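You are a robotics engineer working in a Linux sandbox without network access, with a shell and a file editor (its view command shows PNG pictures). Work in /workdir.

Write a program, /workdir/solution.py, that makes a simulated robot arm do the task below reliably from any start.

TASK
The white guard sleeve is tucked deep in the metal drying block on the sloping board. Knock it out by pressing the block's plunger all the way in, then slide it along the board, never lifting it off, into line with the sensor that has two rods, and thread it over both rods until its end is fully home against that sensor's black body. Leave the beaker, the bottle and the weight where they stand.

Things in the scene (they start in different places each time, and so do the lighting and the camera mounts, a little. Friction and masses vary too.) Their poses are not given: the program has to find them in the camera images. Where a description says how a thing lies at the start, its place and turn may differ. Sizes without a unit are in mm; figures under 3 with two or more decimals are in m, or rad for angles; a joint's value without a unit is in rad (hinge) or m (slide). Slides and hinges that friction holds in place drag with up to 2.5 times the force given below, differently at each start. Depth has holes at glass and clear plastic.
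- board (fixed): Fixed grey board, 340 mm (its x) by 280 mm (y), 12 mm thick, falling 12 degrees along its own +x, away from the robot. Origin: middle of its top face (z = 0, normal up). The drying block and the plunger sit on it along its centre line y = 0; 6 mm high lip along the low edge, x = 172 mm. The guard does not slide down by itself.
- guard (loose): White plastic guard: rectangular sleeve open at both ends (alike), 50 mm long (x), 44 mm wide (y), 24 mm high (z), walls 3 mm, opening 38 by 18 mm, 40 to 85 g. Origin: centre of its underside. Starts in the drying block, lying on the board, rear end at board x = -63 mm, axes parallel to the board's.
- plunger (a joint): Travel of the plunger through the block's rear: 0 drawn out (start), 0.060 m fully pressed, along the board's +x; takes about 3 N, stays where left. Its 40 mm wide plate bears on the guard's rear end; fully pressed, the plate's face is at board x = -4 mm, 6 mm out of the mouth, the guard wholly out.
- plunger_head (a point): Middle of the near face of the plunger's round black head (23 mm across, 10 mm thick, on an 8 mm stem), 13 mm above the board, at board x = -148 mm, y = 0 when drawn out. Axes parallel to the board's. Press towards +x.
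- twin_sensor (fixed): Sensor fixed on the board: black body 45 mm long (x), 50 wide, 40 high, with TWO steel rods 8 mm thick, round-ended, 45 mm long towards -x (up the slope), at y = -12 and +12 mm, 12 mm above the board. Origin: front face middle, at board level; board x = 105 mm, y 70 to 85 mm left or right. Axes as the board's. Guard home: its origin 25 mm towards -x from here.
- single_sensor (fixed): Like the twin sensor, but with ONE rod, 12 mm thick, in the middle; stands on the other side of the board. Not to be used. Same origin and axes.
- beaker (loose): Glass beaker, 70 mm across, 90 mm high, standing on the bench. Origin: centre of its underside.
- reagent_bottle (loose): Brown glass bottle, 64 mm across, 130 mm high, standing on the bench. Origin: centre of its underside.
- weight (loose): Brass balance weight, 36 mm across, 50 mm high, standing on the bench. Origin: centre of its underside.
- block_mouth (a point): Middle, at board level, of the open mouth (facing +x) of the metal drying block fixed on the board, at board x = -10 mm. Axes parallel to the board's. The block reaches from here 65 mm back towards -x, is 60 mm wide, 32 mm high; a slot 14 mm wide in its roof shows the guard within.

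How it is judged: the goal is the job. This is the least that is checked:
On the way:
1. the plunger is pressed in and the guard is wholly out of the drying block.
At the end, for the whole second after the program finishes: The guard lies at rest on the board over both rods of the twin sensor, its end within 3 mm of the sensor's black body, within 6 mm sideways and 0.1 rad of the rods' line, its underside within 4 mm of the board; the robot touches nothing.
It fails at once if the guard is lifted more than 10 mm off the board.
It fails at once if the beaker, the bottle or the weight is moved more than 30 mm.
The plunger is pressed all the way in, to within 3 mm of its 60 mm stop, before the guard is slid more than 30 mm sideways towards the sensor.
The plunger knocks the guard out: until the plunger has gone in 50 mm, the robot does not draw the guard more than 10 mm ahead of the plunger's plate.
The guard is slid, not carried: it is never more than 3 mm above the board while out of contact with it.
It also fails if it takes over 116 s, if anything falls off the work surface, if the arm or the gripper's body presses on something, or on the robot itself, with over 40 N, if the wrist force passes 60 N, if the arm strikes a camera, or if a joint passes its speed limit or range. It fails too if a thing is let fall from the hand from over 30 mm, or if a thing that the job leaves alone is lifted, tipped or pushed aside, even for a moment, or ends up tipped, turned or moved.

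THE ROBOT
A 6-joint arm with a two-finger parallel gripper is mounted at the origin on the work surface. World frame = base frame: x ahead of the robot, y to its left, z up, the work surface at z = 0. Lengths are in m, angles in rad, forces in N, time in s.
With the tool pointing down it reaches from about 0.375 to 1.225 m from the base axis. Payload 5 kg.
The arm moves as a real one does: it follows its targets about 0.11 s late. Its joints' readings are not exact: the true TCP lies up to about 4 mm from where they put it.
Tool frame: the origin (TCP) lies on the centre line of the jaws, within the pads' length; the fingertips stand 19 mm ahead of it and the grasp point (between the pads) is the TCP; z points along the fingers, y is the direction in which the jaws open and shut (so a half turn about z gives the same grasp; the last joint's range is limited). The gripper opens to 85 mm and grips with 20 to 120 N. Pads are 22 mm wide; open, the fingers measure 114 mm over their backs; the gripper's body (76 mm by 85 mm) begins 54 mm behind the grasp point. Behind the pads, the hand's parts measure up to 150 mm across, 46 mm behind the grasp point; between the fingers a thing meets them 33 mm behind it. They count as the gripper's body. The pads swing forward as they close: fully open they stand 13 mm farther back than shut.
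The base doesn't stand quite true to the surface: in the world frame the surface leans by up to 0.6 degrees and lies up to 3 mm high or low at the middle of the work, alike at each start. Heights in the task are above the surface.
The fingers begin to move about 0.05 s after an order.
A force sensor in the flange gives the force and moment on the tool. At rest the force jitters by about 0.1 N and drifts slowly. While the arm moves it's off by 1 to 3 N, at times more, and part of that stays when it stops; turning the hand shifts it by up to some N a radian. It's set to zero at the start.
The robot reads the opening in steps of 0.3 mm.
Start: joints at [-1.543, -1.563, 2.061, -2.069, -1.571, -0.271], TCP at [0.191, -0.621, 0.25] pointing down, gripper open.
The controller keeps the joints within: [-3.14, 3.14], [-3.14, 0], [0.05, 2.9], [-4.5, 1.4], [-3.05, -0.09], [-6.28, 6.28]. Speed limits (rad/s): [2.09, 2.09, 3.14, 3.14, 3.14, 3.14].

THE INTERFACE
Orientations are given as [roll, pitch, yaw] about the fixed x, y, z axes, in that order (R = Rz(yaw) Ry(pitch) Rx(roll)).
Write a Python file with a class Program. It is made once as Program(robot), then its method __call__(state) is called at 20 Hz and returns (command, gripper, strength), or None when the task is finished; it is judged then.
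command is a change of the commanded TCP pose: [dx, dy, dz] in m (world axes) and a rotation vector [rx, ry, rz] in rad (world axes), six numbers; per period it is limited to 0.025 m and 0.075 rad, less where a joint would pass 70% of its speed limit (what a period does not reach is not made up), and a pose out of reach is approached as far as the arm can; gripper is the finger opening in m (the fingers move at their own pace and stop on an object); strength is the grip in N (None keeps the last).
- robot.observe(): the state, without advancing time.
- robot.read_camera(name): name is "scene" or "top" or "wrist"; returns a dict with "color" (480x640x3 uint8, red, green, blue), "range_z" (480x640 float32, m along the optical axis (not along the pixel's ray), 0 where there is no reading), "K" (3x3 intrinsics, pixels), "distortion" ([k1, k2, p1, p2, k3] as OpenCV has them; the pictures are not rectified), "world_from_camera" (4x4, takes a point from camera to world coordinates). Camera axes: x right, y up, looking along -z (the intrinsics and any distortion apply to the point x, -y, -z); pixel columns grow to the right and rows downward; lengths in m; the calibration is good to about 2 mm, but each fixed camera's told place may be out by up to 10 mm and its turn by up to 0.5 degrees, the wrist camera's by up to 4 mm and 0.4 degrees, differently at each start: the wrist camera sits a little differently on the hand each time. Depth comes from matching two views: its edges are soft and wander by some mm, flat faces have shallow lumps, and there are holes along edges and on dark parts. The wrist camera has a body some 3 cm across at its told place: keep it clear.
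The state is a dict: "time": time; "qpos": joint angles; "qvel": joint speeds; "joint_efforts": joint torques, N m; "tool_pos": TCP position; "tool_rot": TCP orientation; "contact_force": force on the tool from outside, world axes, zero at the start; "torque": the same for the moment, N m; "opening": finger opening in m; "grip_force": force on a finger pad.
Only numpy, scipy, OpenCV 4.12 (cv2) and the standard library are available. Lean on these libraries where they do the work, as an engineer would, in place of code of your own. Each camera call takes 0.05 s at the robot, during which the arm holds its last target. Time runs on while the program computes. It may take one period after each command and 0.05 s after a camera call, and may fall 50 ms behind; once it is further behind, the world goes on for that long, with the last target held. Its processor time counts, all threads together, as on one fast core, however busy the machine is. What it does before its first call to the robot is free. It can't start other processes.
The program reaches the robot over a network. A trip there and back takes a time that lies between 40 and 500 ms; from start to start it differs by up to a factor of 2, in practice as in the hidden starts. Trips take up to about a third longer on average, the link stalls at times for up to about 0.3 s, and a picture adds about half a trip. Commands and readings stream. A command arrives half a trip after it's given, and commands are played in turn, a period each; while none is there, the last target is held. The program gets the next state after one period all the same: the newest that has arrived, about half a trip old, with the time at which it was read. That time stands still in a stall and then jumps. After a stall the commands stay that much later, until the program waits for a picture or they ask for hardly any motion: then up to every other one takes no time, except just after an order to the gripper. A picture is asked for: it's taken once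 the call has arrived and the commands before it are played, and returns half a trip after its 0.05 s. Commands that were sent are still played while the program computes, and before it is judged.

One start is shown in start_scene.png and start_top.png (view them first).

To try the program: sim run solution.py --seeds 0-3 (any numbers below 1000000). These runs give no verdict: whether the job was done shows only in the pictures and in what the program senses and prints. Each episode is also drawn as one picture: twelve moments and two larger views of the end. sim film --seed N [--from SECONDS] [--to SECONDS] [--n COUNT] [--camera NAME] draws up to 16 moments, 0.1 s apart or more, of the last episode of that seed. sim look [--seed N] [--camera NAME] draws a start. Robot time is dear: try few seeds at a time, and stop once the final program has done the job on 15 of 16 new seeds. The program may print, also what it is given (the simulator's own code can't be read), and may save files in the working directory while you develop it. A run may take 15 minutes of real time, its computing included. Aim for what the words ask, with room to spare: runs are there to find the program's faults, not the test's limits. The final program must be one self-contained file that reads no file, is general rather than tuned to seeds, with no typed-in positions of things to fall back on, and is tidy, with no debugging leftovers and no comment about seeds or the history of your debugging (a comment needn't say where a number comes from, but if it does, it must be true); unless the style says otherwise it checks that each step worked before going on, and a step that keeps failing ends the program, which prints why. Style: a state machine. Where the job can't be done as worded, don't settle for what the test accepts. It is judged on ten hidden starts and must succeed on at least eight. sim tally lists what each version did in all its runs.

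View /workdir/start_scene.png

View /workdir/start_top.png

```bash
cd /workdir; ls -la; sim --help; sim run --help; sim look --help; sim film --help; nproc; python3 -c "import numpy, scipy, cv2; print(numpy.__version__, scipy.__version__, cv2.__version__)"; python3 -c "import matplotlib"
```

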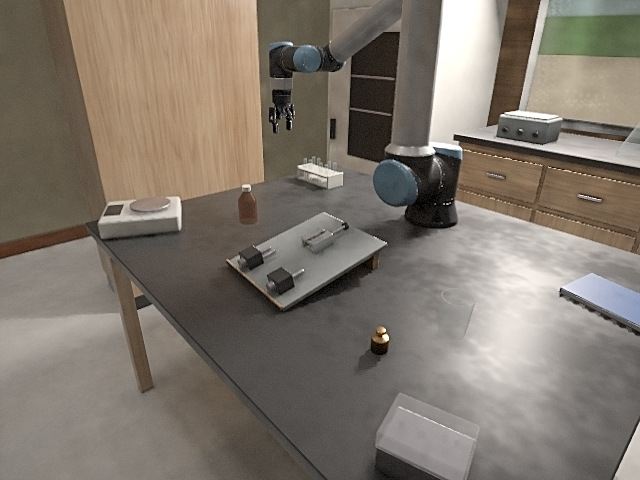

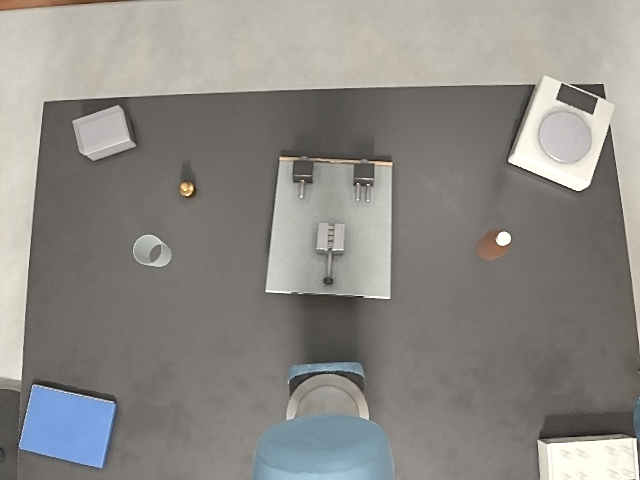

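```text
total 776
drwxr-xr-x  3 agent agent   4096 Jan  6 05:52 .
drwxr-xr-x 23 root  root    4096 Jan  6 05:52 ..
drwxr-xr-x  2 agent agent   4096 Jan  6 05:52 pics
-rw-r--r--  1 agent agent 417682 Jan  1  1970 start_scene.png
-rw-r--r--  1 agent agent 361399 Jan  1  1970 start_top.png
usage: sim [-h] {run,look,film,tally} ...

positional arguments:
  {run,look,film,tally}

options:
  -h, --help            show this help message and exit
usage: sim run [-h] [--seeds SEEDS] [--film] program

positional arguments:
  program

options:
  -h, --help     show this help message and exit
  --seeds SEEDS
  --film
usage: sim look [-h] [--seed SEED] [--camera CAMERA]

options:
  -h, --help       show this help message and exit
  --seed SEED
  --camera CAMERA
usage: sim film [-h] [--seed SEED] [--from START] [--to STOP] [--n N]
                [--camera CAMERA]

options:
  -h, --help       show this help message and exit
  --seed SEED
  --from START
  --to STOP
  --n N
  --camera CAMERA
4
2.3.5 1.16.1 4.12.0
Traceback (most recent call last):
  File "<string>", line 1, in <module>
    import matplotlib
ModuleNotFoundError: No module named 'matplotlib'
```

```bash
cd /workdir; for s in 1 2 3; do sim look --seed $s --camera top; done; sim look --seed 1 --camera wrist; ls pics; sim tally
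```

```text
picture: /workdir/pics/look_1.png
picture: /workdir/pics/look_2.png
picture: /workdir/pics/look_3.png
picture: /workdir/pics/look_4.png
look_1.png
look_2.png
look_3.png
look_4.png
no runs yet
```

```bash
cd /workdir; python3 -c "
import cv2,numpy as np
i=[cv2.imread(f'pics/look_{k}.png') for k in (1,2,3,4)]
print([a.shape for a in i])
cv2.imwrite('m.png',np.vstack([np.hstack(i[:2]),np.hstack(i[2:])]))"
```

View /workdir/m.png

```text
[(480, 640, 3), (480, 640, 3), (480, 640, 3), (480, 640, 3)]
```

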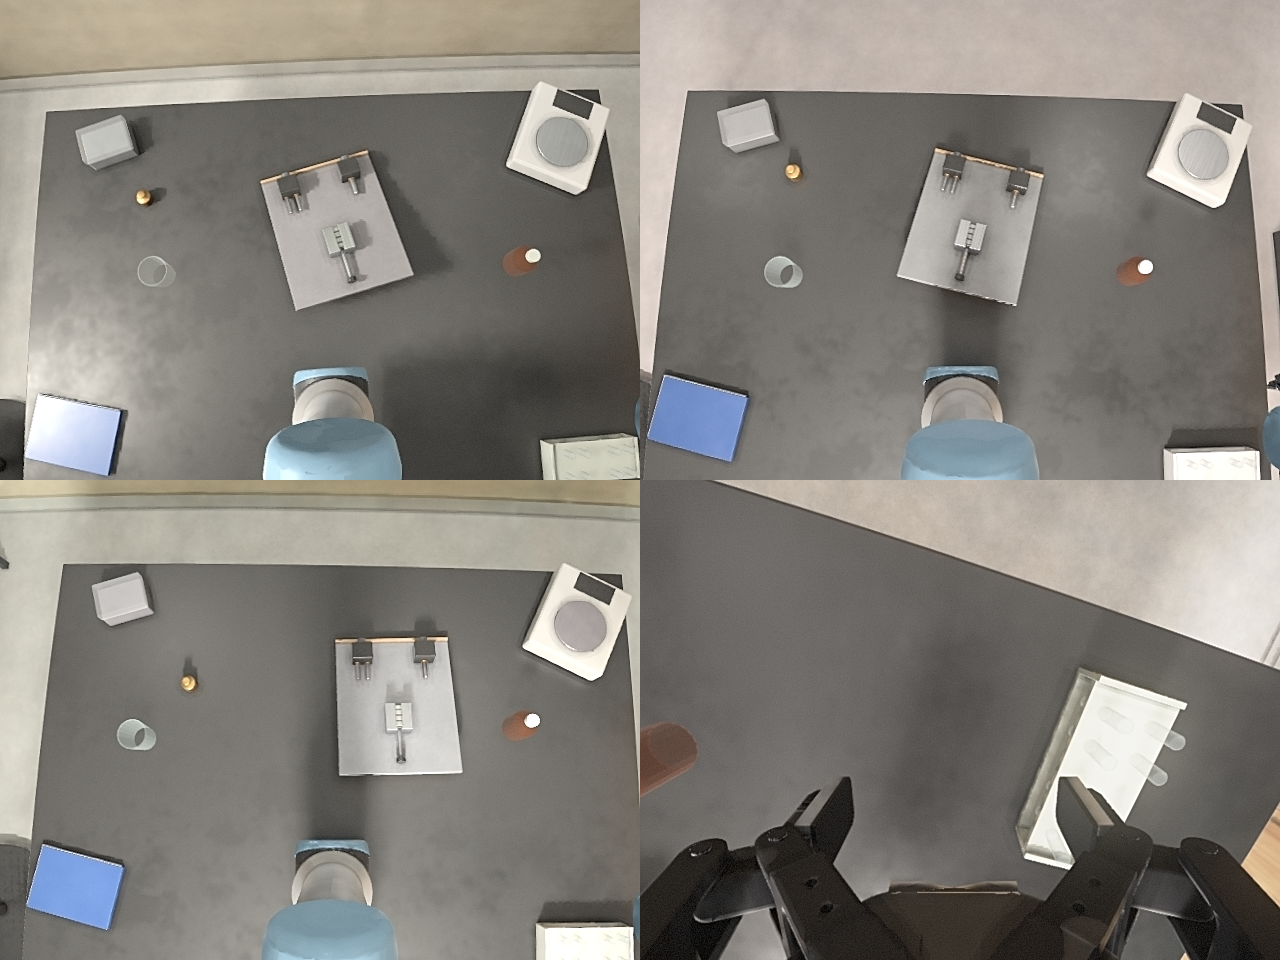

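```bash
cd /workdir; mkdir -p data; cat > probe0.py <<'E'
import numpy as np, pickle, time
from scipy.spatial.transform import Rotation as Ro
class Program:
    def __init__(s, robot):
        s.r=robot; s.g=s.run()
    def __call__(s,st):
        s.st=st
        return next(s.g,None)
    def run(s):
        d={n:s.r.read_camera(n) for n in ('top','scene','wrist')}
        d['state']=s.r.observe()
        print(d['state'])
        for n in ('top','scene','wrist'): print(n,d[n]['K'],d[n]['distortion'],d[n]['world_from_camera'], d[n].keys())
        T=np.eye(4); T[:3,:3]=Ro.from_euler('xyz',s.st['tool_rot']).as_matrix(); T[:3,3]=s.st['tool_pos']
        print(T); print(np.linalg.inv(T)@d['wrist']['world_from_camera'])
        pickle.dump(d,open('data/start_%d.pkl'%(int(abs(d['top']['world_from_camera'][0,3])*1e6)),'wb'))
        yield np.zeros(6),0.085,None
E
sim run probe0.py --seeds 1-3; ls data
```

```text
seed 1: ran (2.75 s)
  peaks (forces smoothed over 0.04 s; joint_speed as a share of its limit): {'wrist_N': 0.04, 'joint_speed': 0.0}
  printed:
    {'time': 1.1083, 'qpos': array([-1.54299503, -1.56329803,  2.06119772, -2.06880015, -1.57080234,
           -0.2709974 ]), 'qvel': array([-4.40323537e-04, -8.72920296e-04, -3.53393840e-04,  3.41658270e-04,
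            1.94256118e-06,  2.70959777e-04]), 'joint_efforts': array([ 5.93496462e-02, -4.18003624e+01, -4.15635237e+01, -4.13470179e+00,
            1.04500474e-03, -5.83014852e-03]), 'tool_pos': array([ 0.19134079, -0.62121935,  0.25034635]), 'tool_rot': array([ 3.14155898e+00, -9.87251862e-05, -1.27199763e+00]), 'contact_force': array([-0.29751085,  0.29728985,  0.14691055]), 'torque': array([-0.00150212, -0.0011255 , -0.00361105]), 'grip_force': 0.0, 'opening': 0.085408}
    top [[524.62516983   0.         329.98022709]
     [  0.         524.62516983 231.63200701]
     [  0.           0.           1.        ]] [-0.08569219  0.          0.          0.          0.        ] [[-0.04056667  0.97970214 -0.19631112  0.32158585]
     [-0.99904004 -0.04302157 -0.00825528 -0.00191139]
     [-0.01653333  0.19578777  0.98050691  1.27128735]
     [ 0.          0.          0.          1.        ]] dict_keys(['color', 'range_z', 'K', 'distortion', 'world_from_camera'])
    scene [[405.67404051   0.         322.36576387]
     [  0.         405.67404051 238.98761561]
     [  0.           0.           1.        ]] [-0.024715  0.        0.        0.        0.      ] [[-0.74511743 -0.28894363  0.601092    1.18463739]
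     [ 0.66676907 -0.34273601  0.66177869  0.7042004 ]
     [ 0.01479913  0.89389239  0.44803725  0.53334945]
     [ 0.          0.          0.          1.        ]] dict_keys(['color', 'range_z', 'K', 'distortion', 'world_from_camera'])
    wrist [[344.95238926   0.         316.45765498]
     [  0.         344.95238926 235.11125136]
     [  0.           0.           1.        ]] [-0.03494783  0.          0.          0.          0.        ] [[-9.55664662e-01  2.82459539e-01  8.31965309e-02  2.14286535e-01]
     [-2.94456107e-01 -9.17499324e-01 -2.67377246e-01 -6.88474402e-01]
     [ 8.09507292e-04 -2.80020711e-01  9.59993618e-01  3.72746361e-01]
     [ 0.00000000e+00  0.00000000e+00  0.00000000e+00  1.00000000e+00]] dict_keys(['color', 'range_z', 'K', 'distortion', 'world_from_camera'])
    [[ 2.94367902e-01 -9.55692178e-01  5.89980251e-07  1.91339388e-01]
     [-9.55692172e-01 -2.94367900e-01 -1.04085624e-04 -6.21219565e-01]
     [ 9.96474876e-05  3.00756271e-05 -9.99999995e-01  2.50343992e-01]
     [ 0.00000000e+00  0.00000000e+00  0.00000000e+00  1.00000000e+00]]
    [[ 9.24755303e-05  9.59966041e-01  2.80116390e-01  7.10420217e-02]
     [ 9.99999692e-01  1.29555666e-04 -7.74123006e-04 -2.12906205e-03]
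     [-7.79422463e-04  2.80116375e-01 -9.59965733e-01 -1.22395354e-01]
     [ 0.00000000e+00  0.00000000e+00  0.00000000e+00  1.00000000e+00]]
seed 2: ran (2.39 s)
  peaks (forces smoothed over 0.04 s; joint_speed as a share of its limit): {'wrist_N': 0.04, 'joint_speed': 0.0}
  printed:
    {'time': 0.8833, 'qpos': array([-1.54300809, -1.56329054,  2.0611959 , -2.06879458, -1.57080542,
           -0.27100779]), 'qvel': array([ 0.00042295,  0.0001351 ,  0.00089751, -0.00056401,  0.00045228,
           -0.00061839]), 'joint_efforts': array([ 4.49117142e-02, -4.18140555e+01, -4.15680395e+01, -4.13243223e+00,
            4.05349876e-03,  7.32332027e-03]), 'tool_pos': array([ 0.19133184, -0.62122187,  0.25034213]), 'tool_rot': array([ 3.14155902e+00, -8.70756063e-05, -1.27200030e+00]), 'contact_force': array([ 0.16928996, -0.03435871,  0.03682924]), 'torque': array([ 0.00293953, -0.0003504 ,  0.00154183]), 'grip_force': 0.0, 'opening': 0.085408}
    top [[524.62516983   0.         329.98022709]
     [  0.         524.62516983 231.63200701]
     [  0.           0.           1.        ]] [-0.08569219  0.          0.          0.          0.        ] [[ 0.01381312  0.980951   -0.19376361  0.33657369]
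     [-0.99968322  0.01762571  0.01796626  0.01308374]
     [ 0.02103925  0.19345406  0.98088372  1.28105895]
     [ 0.          0.          0.          1.        ]] dict_keys(['color', 'range_z', 'K', 'distortion', 'world_from_camera'])
    scene [[405.67404051   0.         322.36576387]
     [  0.         405.67404051 238.98761561]
     [  0.           0.           1.        ]] [-0.024715  0.        0.        0.        0.      ] [[-0.75614218 -0.30556297  0.5786884   1.19826764]
     [ 0.65425652 -0.33399937  0.67852253  0.73370938]
     [-0.0140498   0.89167017  0.45246758  0.55742918]
     [ 0.          0.          0.          1.        ]] dict_keys(['color', 'range_z', 'K', 'distortion', 'world_from_camera'])
    wrist [[344.95238926   0.         316.45765498]
     [  0.         344.95238926 235.11125136]
     [  0.           0.           1.        ]] [-0.03494783  0.          0.          0.          0.        ] [[-9.55664586e-01  2.82459752e-01  8.31966813e-02  2.14290336e-01]
     [-2.94456353e-01 -9.17499262e-01 -2.67377188e-01 -6.88468404e-01]
     [ 8.09599548e-04 -2.80020701e-01  9.59993621e-01  3.72748959e-01]
     [ 0.00000000e+00  0.00000000e+00  0.00000000e+00  1.00000000e+00]] dict_keys(['color', 'range_z', 'K', 'distortion', 'world_from_camera'])
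    [[ 2.94371387e-01 -9.55691104e-01 -6.99713620e-06  1.91342909e-01]
     [-9.55691100e-01 -2.94371385e-01 -9.36996946e-05 -6.21213926e-01]
     [ 8.74882079e-05  3.42696098e-05 -9.99999996e-01  2.50340441e-01]
     [ 0.00000000e+00  0.00000000e+00  0.00000000e+00  1.00000000e+00]]
    [[ 8.90769921e-05  9.59969449e-01  2.80104710e-01  7.10402813e-02]
     [ 9.99999695e-01  1.31660224e-04 -7.69236470e-04 -2.12866320e-03]
     [-7.75322159e-04  2.80104693e-01 -9.59969145e-01 -1.22402377e-01]
     [ 0.00000000e+00  0.00000000e+00  0.00000000e+00  1.00000000e+00]]
seed 3: ran (2.72 s)
  peaks (forces smoothed over 0.04 s; joint_speed as a share of its limit): {'wrist_N': 0.04, 'joint_speed': 0.0}
  printed:
    {'time': 1.1417, 'qpos': array([-1.5429884 , -1.56329216,  2.06119642, -2.06880508, -1.57079937,
           -0.27099758]), 'qvel': array([-0.00063031, -0.00043373,  0.00014495,  0.00048329, -0.00086111,
            0.00082492]), 'joint_efforts': array([ 5.26591815e-02, -4.18114209e+01, -4.15647973e+01, -4.13205060e+00,
            4.11861468e-03,  1.89905924e-03]), 'tool_pos': array([ 0.19134578, -0.62122051,  0.25034407]), 'tool_rot': array([ 3.14156175e+00, -9.98646543e-05, -1.27199082e+00]), 'contact_force': array([ 0.09990458, -0.17222181, -0.00274582]), 'torque': array([-0.00030544,  0.00089565, -0.00262684]), 'grip_force': 0.0, 'opening': 0.085408}
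    top [[524.62516983   0.         329.98022709]
     [  0.         524.62516983 231.63200701]
     [  0.           0.           1.        ]] [-0.08569219  0.          0.          0.          0.        ] [[ 0.02321917  0.98632154 -0.1631891   0.34913793]
     [-0.99969395  0.02151299 -0.01221492 -0.00346546]
     [-0.00853716  0.16342277  0.98651919  1.28097877]
     [ 0.          0.          0.          1.        ]] dict_keys(['color', 'range_z', 'K', 'distortion', 'world_from_camera'])
    scene [[405.67404051   0.         322.36576387]
     [  0.         405.67404051 238.98761561]
     [  0.           0.           1.        ]] [-0.024715  0.        0.        0.        0.      ] [[-0.75497445 -0.29896369  0.58363884  1.19880112]
     [ 0.65575236 -0.34208405  0.67302849  0.71916463]
     [-0.00155754  0.89084186  0.45431086  0.55892053]
     [ 0.          0.          0.          1.        ]] dict_keys(['color', 'range_z', 'K', 'distortion', 'world_from_camera'])
    wrist [[344.95238926   0.         316.45765498]
     [  0.         344.95238926 235.11125136]
     [  0.           0.           1.        ]] [-0.03494783  0.          0.          0.          0.        ] [[-9.55664662e-01  2.82459539e-01  8.31965309e-02  2.14284465e-01]
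     [-2.94456107e-01 -9.17499324e-01 -2.67377246e-01 -6.88474303e-01]
     [ 8.09507292e-04 -2.80020711e-01  9.59993618e-01  3.72745602e-01]
     [ 0.00000000e+00  0.00000000e+00  0.00000000e+00  1.00000000e+00]] dict_keys(['color', 'range_z', 'K', 'distortion', 'world_from_camera'])
    [[ 2.94373690e-01 -9.55690395e-01  9.55928079e-06  1.91343394e-01]
     [-9.55690390e-01 -2.94373689e-01 -1.01909690e-04 -6.21218810e-01]
     [ 1.00208113e-04  2.08638188e-05 -9.99999995e-01  2.50345453e-01]
     [ 0.00000000e+00  0.00000000e+00  0.00000000e+00  1.00000000e+00]]
    [[ 8.64199377e-05  9.59965883e-01  2.80116933e-01  7.10409406e-02]
     [ 9.99999685e-01  1.37949803e-04 -7.81270211e-04 -2.12375992e-03]
     [-7.88634824e-04  2.80116912e-01 -9.59965569e-01 -1.22393075e-01]
     [ 0.00000000e+00  0.00000000e+00  0.00000000e+00  1.00000000e+00]]
seed 1 drawn, picture: /workdir/pics/film_3_1.png
seed 2 drawn, picture: /workdir/pics/film_3_2.png
seed 3 drawn, picture: /workdir/pics/film_3_3.png
3 run
start_321585.pkl
start_336573.pkl
start_349137.pkl
```

```bash
cd /workdir; cat > lib.py <<'E'
import numpy as np, cv2, pickle, glob
def cloud(im):
    h,w=im['range_z'].shape
    uv=np.stack(np.meshgrid(np.arange(w),np.arange(h)),-1).reshape(-1,1,2).astype(np.float32)
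    n=cv2.undistortPoints(uv,im['K'],np.asarray(im['distortion'])).reshape(h,w,2)
    z=im['range_z']
    p=np.stack([n[...,0]*z,-n[...,1]*z,-z],-1)
    T=im['world_from_camera']
    return p@T[:3,:3].T+T[:3,3], z>0
E
python3 -c "
from lib import *
o=[]
for f in sorted(glob.glob('data/start*')):
    d=pickle.load(open(f,'rb'))
    P,v=cloud(d['top'])
    c=cv2.applyColorMap(np.clip((P[...,2]+.02)/.16*255,0,255).astype(np.uint8),cv2.COLORMAP_TURBO); c[~v]=0
    o.append(np.vstack([cv2.resize(a[120:330,240:480],None,fx=2.5,fy=2.5,interpolation=cv2.INTER_CUBIC) for a in (c,d['top']['color'][...,::-1])]))
cv2.imwrite('m.png',np.hstack(o))"
```

View /workdir/m.png

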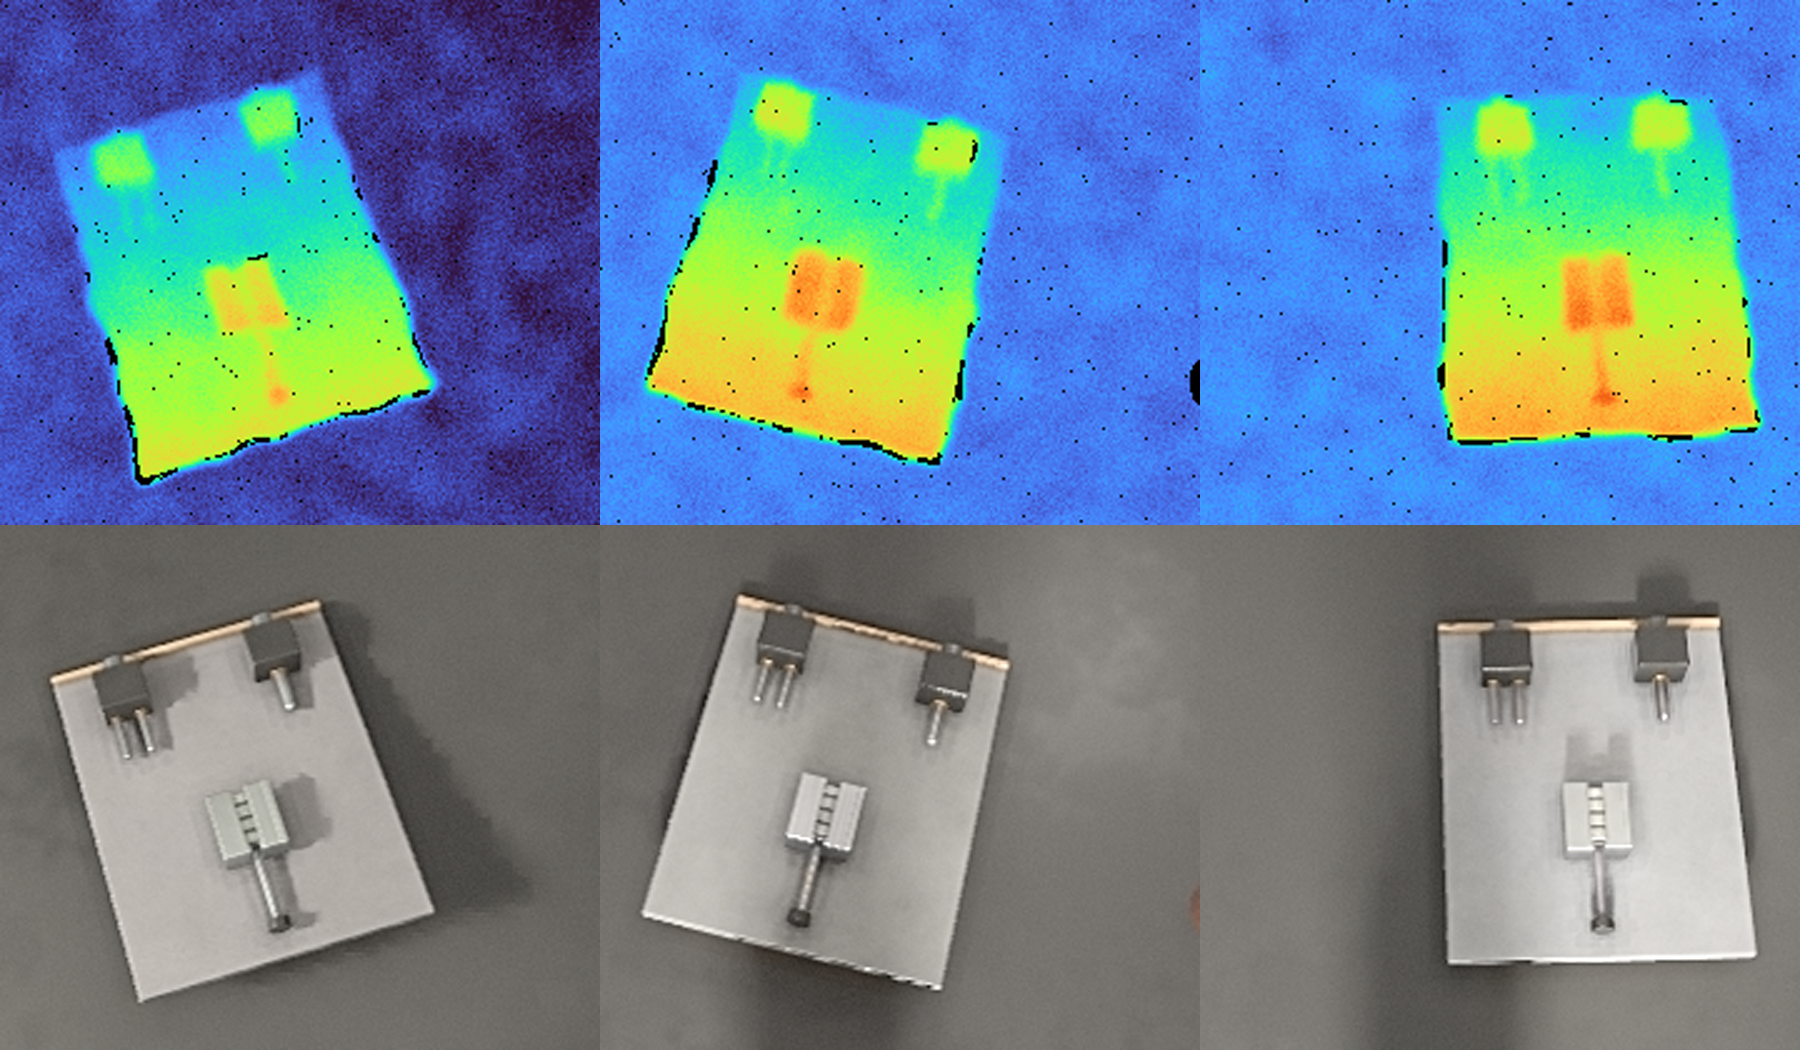

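```bash
cd /workdir; cat > probe1.py <<'E'
import numpy as np, pickle, time, cv2
from scipy import ndimage
from scipy.spatial.transform import Rotation as Ro
def cloud(im):
    h,w=im['range_z'].shape
    uv=np.stack(np.meshgrid(np.arange(w),np.arange(h)),-1).reshape(-1,1,2).astype(np.float32)
    n=cv2.undistortPoints(uv,im['K'],np.asarray(im['distortion'])).reshape(h,w,2)
    z=im['range_z']
    p=np.stack([n[...,0]*z,-n[...,1]*z,-z],-1)
    T=im['world_from_camera']
    return p@T[:3,:3].T+T[:3,3], z>0
def plane(p,tols):
    A=np.c_[p[:,:2],np.ones(len(p))]; k=np.ones(len(p),bool)
    for t in tols:
        c=np.linalg.lstsq(A[k],p[k,2],rcond=None)[0]; k=abs(A@c-p[:,2])<t
    return c,k
def coarse(im):
    P,v=cloud(im)
    m=v&(abs(P[...,2])<.03)
    c,_=plane(P[m][::10],(.01,.006,.006))
    h=P[...,2]-P[...,:2]@c[:2]-c[2]
    lab,n=ndimage.label(ndimage.binary_opening(v&(h>.015)&(h<.2)))
    best=None
    for i in range(1,n+1):
        p=P[lab==i]
        if len(p)<3000: continue
        c2,k=plane(p,(.02,.01,.006,.005))
        nrm=np.array([-c2[0],-c2[1],1]); nrm/=np.linalg.norm(nrm)
        x=np.array([-c2[0],-c2[1],-(c2[0]**2+c2[1]**2)]); x/=np.linalg.norm(x)
        R=np.c_[x,np.cross(nrm,x),nrm]
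        q=p[k]@R
        (cx,cy),(a,b),ang=cv2.minAreaRect(q[:,:2].astype(np.float32))
        print(len(p),np.degrees(np.arccos(nrm[2])),a,b,ang)
        if abs(np.degrees(np.arccos(nrm[2]))-12)<3:
            ang=(ang+45)%90-45
            T=np.eye(4);T[:3,3]=R@[cx,cy,np.median(q[:,2])];T[:3,:3]=R@Ro.from_euler('z',ang,degrees=True).as_matrix()
            best=T
    return best
class Program:
    def __init__(s, robot):
        s.r=robot; s.g=s.run(); s.open=.085; s.log=[]; s.pics=[]
    def __call__(s,st):
        s.st=st
        c=next(s.g,None)
        if c is None:
            pickle.dump(dict(log=s.log,pics=s.pics,B=s.B),open('data/p1_%d.pkl'%s.id,'wb')); return None
        s.log.append((st,s.p.copy()))
        return c,s.open,20
    def move(s,p,R,v=.25,w=.8):
        p0,R0=s.p.copy(),s.R
        rv=(R*R0.inv()).as_rotvec()
        n=int(max(np.linalg.norm(p-p0)/v*1.5,np.linalg.norm(rv)/w*1.5,.3)*20)
        last=0
        for i in range(1,n+1):
            u=i/n; u=u*u*(3-2*u)
            s.p=p0+u*(p-p0)
            yield np.r_[(u-last)*(p-p0),(u-last)*rv]; last=u
        s.R=R
    def wait(s,t):
        for i in range(int(t*20)): yield np.zeros(6)
    def go(s,b,v=.2,yaw=0):
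        R=Ro.from_matrix(s.B[:3,:3])*Ro.from_euler('z',yaw)*Ro.from_euler('x',np.pi)
        yield from s.move(s.B[:3,:3]@np.array(b)+s.B[:3,3],R,v)
    def snap(s):
        yield from s.wait(.9)
        im=s.r.read_camera('wrist'); im['state']=s.r.observe(); s.pics.append(im)
        print('snap',im['state']['time'],(im['state']['tool_pos']-s.p)*1000,im['state']['opening'])
    def creep(s,d,dist,v,fmax):
        yield from s.wait(.8)
        d=s.B[:3,:3]@np.array(d,float); f0=s.st['contact_force'].copy()
        for i in range(int(dist/v*20)):
            if -(s.st['contact_force']-f0)@d>fmax: break
            s.p=s.p+d*v/20
            yield np.r_[d*v/20,0,0,0]
        yield from s.wait(1)
    def here(s): return s.B[:3,:3].T@(s.p-s.B[:3,3])
    def run(s):
        top=s.r.read_camera('top'); s.id=int(top['world_from_camera'][0,3]*1e6); s.pics.append(top)
        s.B=coarse(top); print(s.B)
        s.p=s.st['tool_pos'].copy(); s.R=Ro.from_euler('xyz',s.st['tool_rot'])
        yield from s.move(np.array([.5,-.35,.32]),Ro.from_euler('z',.7)*s.R,.3)
        yield from s.go([-.02,0,.17],.3); yield from s.snap()
        s.open=0
        yield from s.go([.02,0,.10]); yield from s.snap()
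        yield from s.go([.04,.077,.07]); yield from s.snap()
        yield from s.go([.04,-.077,.07]); yield from s.snap()
        yield from s.go([.0,-.077,.04]); 
        yield from s.creep([0,0,-1],.035,.004,4); print('touch',s.here()); yield from s.snap()
        z=s.here()[2]
        yield from s.go([.0,-.077,.08])
        yield from s.go([-.18,0,.08]); yield from s.snap()
        yield from s.go([-.18,0,z+.007]); yield from s.snap()
        yield from s.go([-.115,0,z+.007],.03)
        yield from s.creep([1,0,0],.03,.003,7); print('stop',s.here()); yield from s.snap()
        yield from s.go(s.here()-[.01,0,0])
        yield from s.go(s.here()+[0,0,.06]); s.open=.085
        yield from s.go([.021,0,.08]); yield from s.snap()
        yield from s.go([.021,0,z+.007],.06); yield from s.snap()
        s.open=.03
        yield from s.wait(1); yield from s.snap()
        s.open=.046
        yield from s.wait(1); yield from s.snap()
        yield from s.go([.021,0.075,z+.007],.03); yield from s.snap()
        s.open=.07
        yield from s.wait(1)
        yield from s.go([.021,0.075,.08]); yield from s.snap()
E
sim run probe1.py --seeds 1
```

```text
seed 1: ran (52.83 s, 0.16 s of it while the program computed)
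  peaks (forces smoothed over 0.04 s; joint_speed as a share of its limit): {'wrist_N': 50.04, 'joint_speed': 0.25}
  printed:
    7188 1.03413343244631 0.1938687264919281 0.23253133893013 86.44242095947266
    15152 11.771730861734778 0.3508007526397705 0.27775025367736816 4.779151439666748
    3012 1.3794468513065052 0.09091725200414658 0.21805764734745026 44.92752456665039
    [[ 9.43802298e-01 -2.62701566e-01  2.00561985e-01  5.85590585e-01]
     [ 2.60585502e-01  9.64727410e-01  3.73660338e-02  6.93635378e-04]
     [-2.03303760e-01  1.69973970e-02  9.78968166e-01  3.78536591e-02]
     [ 0.00000000e+00  0.00000000e+00  0.00000000e+00  1.00000000e+00]]
    snap 5.6333 [-0.00453428  0.00527752 -0.00347333] 0.084864
    snap 7.5833 [-0.00310163  0.00318456 -0.00365548] 0.0
    snap 9.5 [ 0.00082341  0.00276944 -0.00056159] 0.0
    snap 11.9583 [-0.00081914  0.00046972  0.00576143] 0.0
    touch [ 2.03646771e-15 -7.70000000e-02  2.84000000e-02]
    snap 18.3333 [ 0.4553717  -0.07679448  1.38526986] 0.0
    snap 21.5 [-0.00225942  0.00043619  0.00461531] 0.0
    snap 23.1083 [-0.00190584  0.00015618  0.00253262] 0.0
    stop [-1.03000000e-01 -2.33577517e-16  3.54000000e-02]
    snap 33.5 [-1.3817677  -0.53268454 -0.23702893] 0.0
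    snap 36.5167 [-0.00231711  0.00540465  0.00130613] 0.084864
    snap 38.9583 [0.00517061 0.00528857 0.00330364] 0.084864
    snap 41.3 [ 0.14053911 -0.0267466   0.11611249] 0.04352
    snap 43.6333 [-0.00473181  0.00433395 -0.00018196] 0.045968
    snap 48.7167 [ 0.00365037 -0.00574389  0.00173559] 0.045968
    snap 51.325 [-0.00127844 -0.00320182 -0.00265255] 0.069904
seed 1 drawn, picture: /workdir/pics/film_4_1.png
1 run
```

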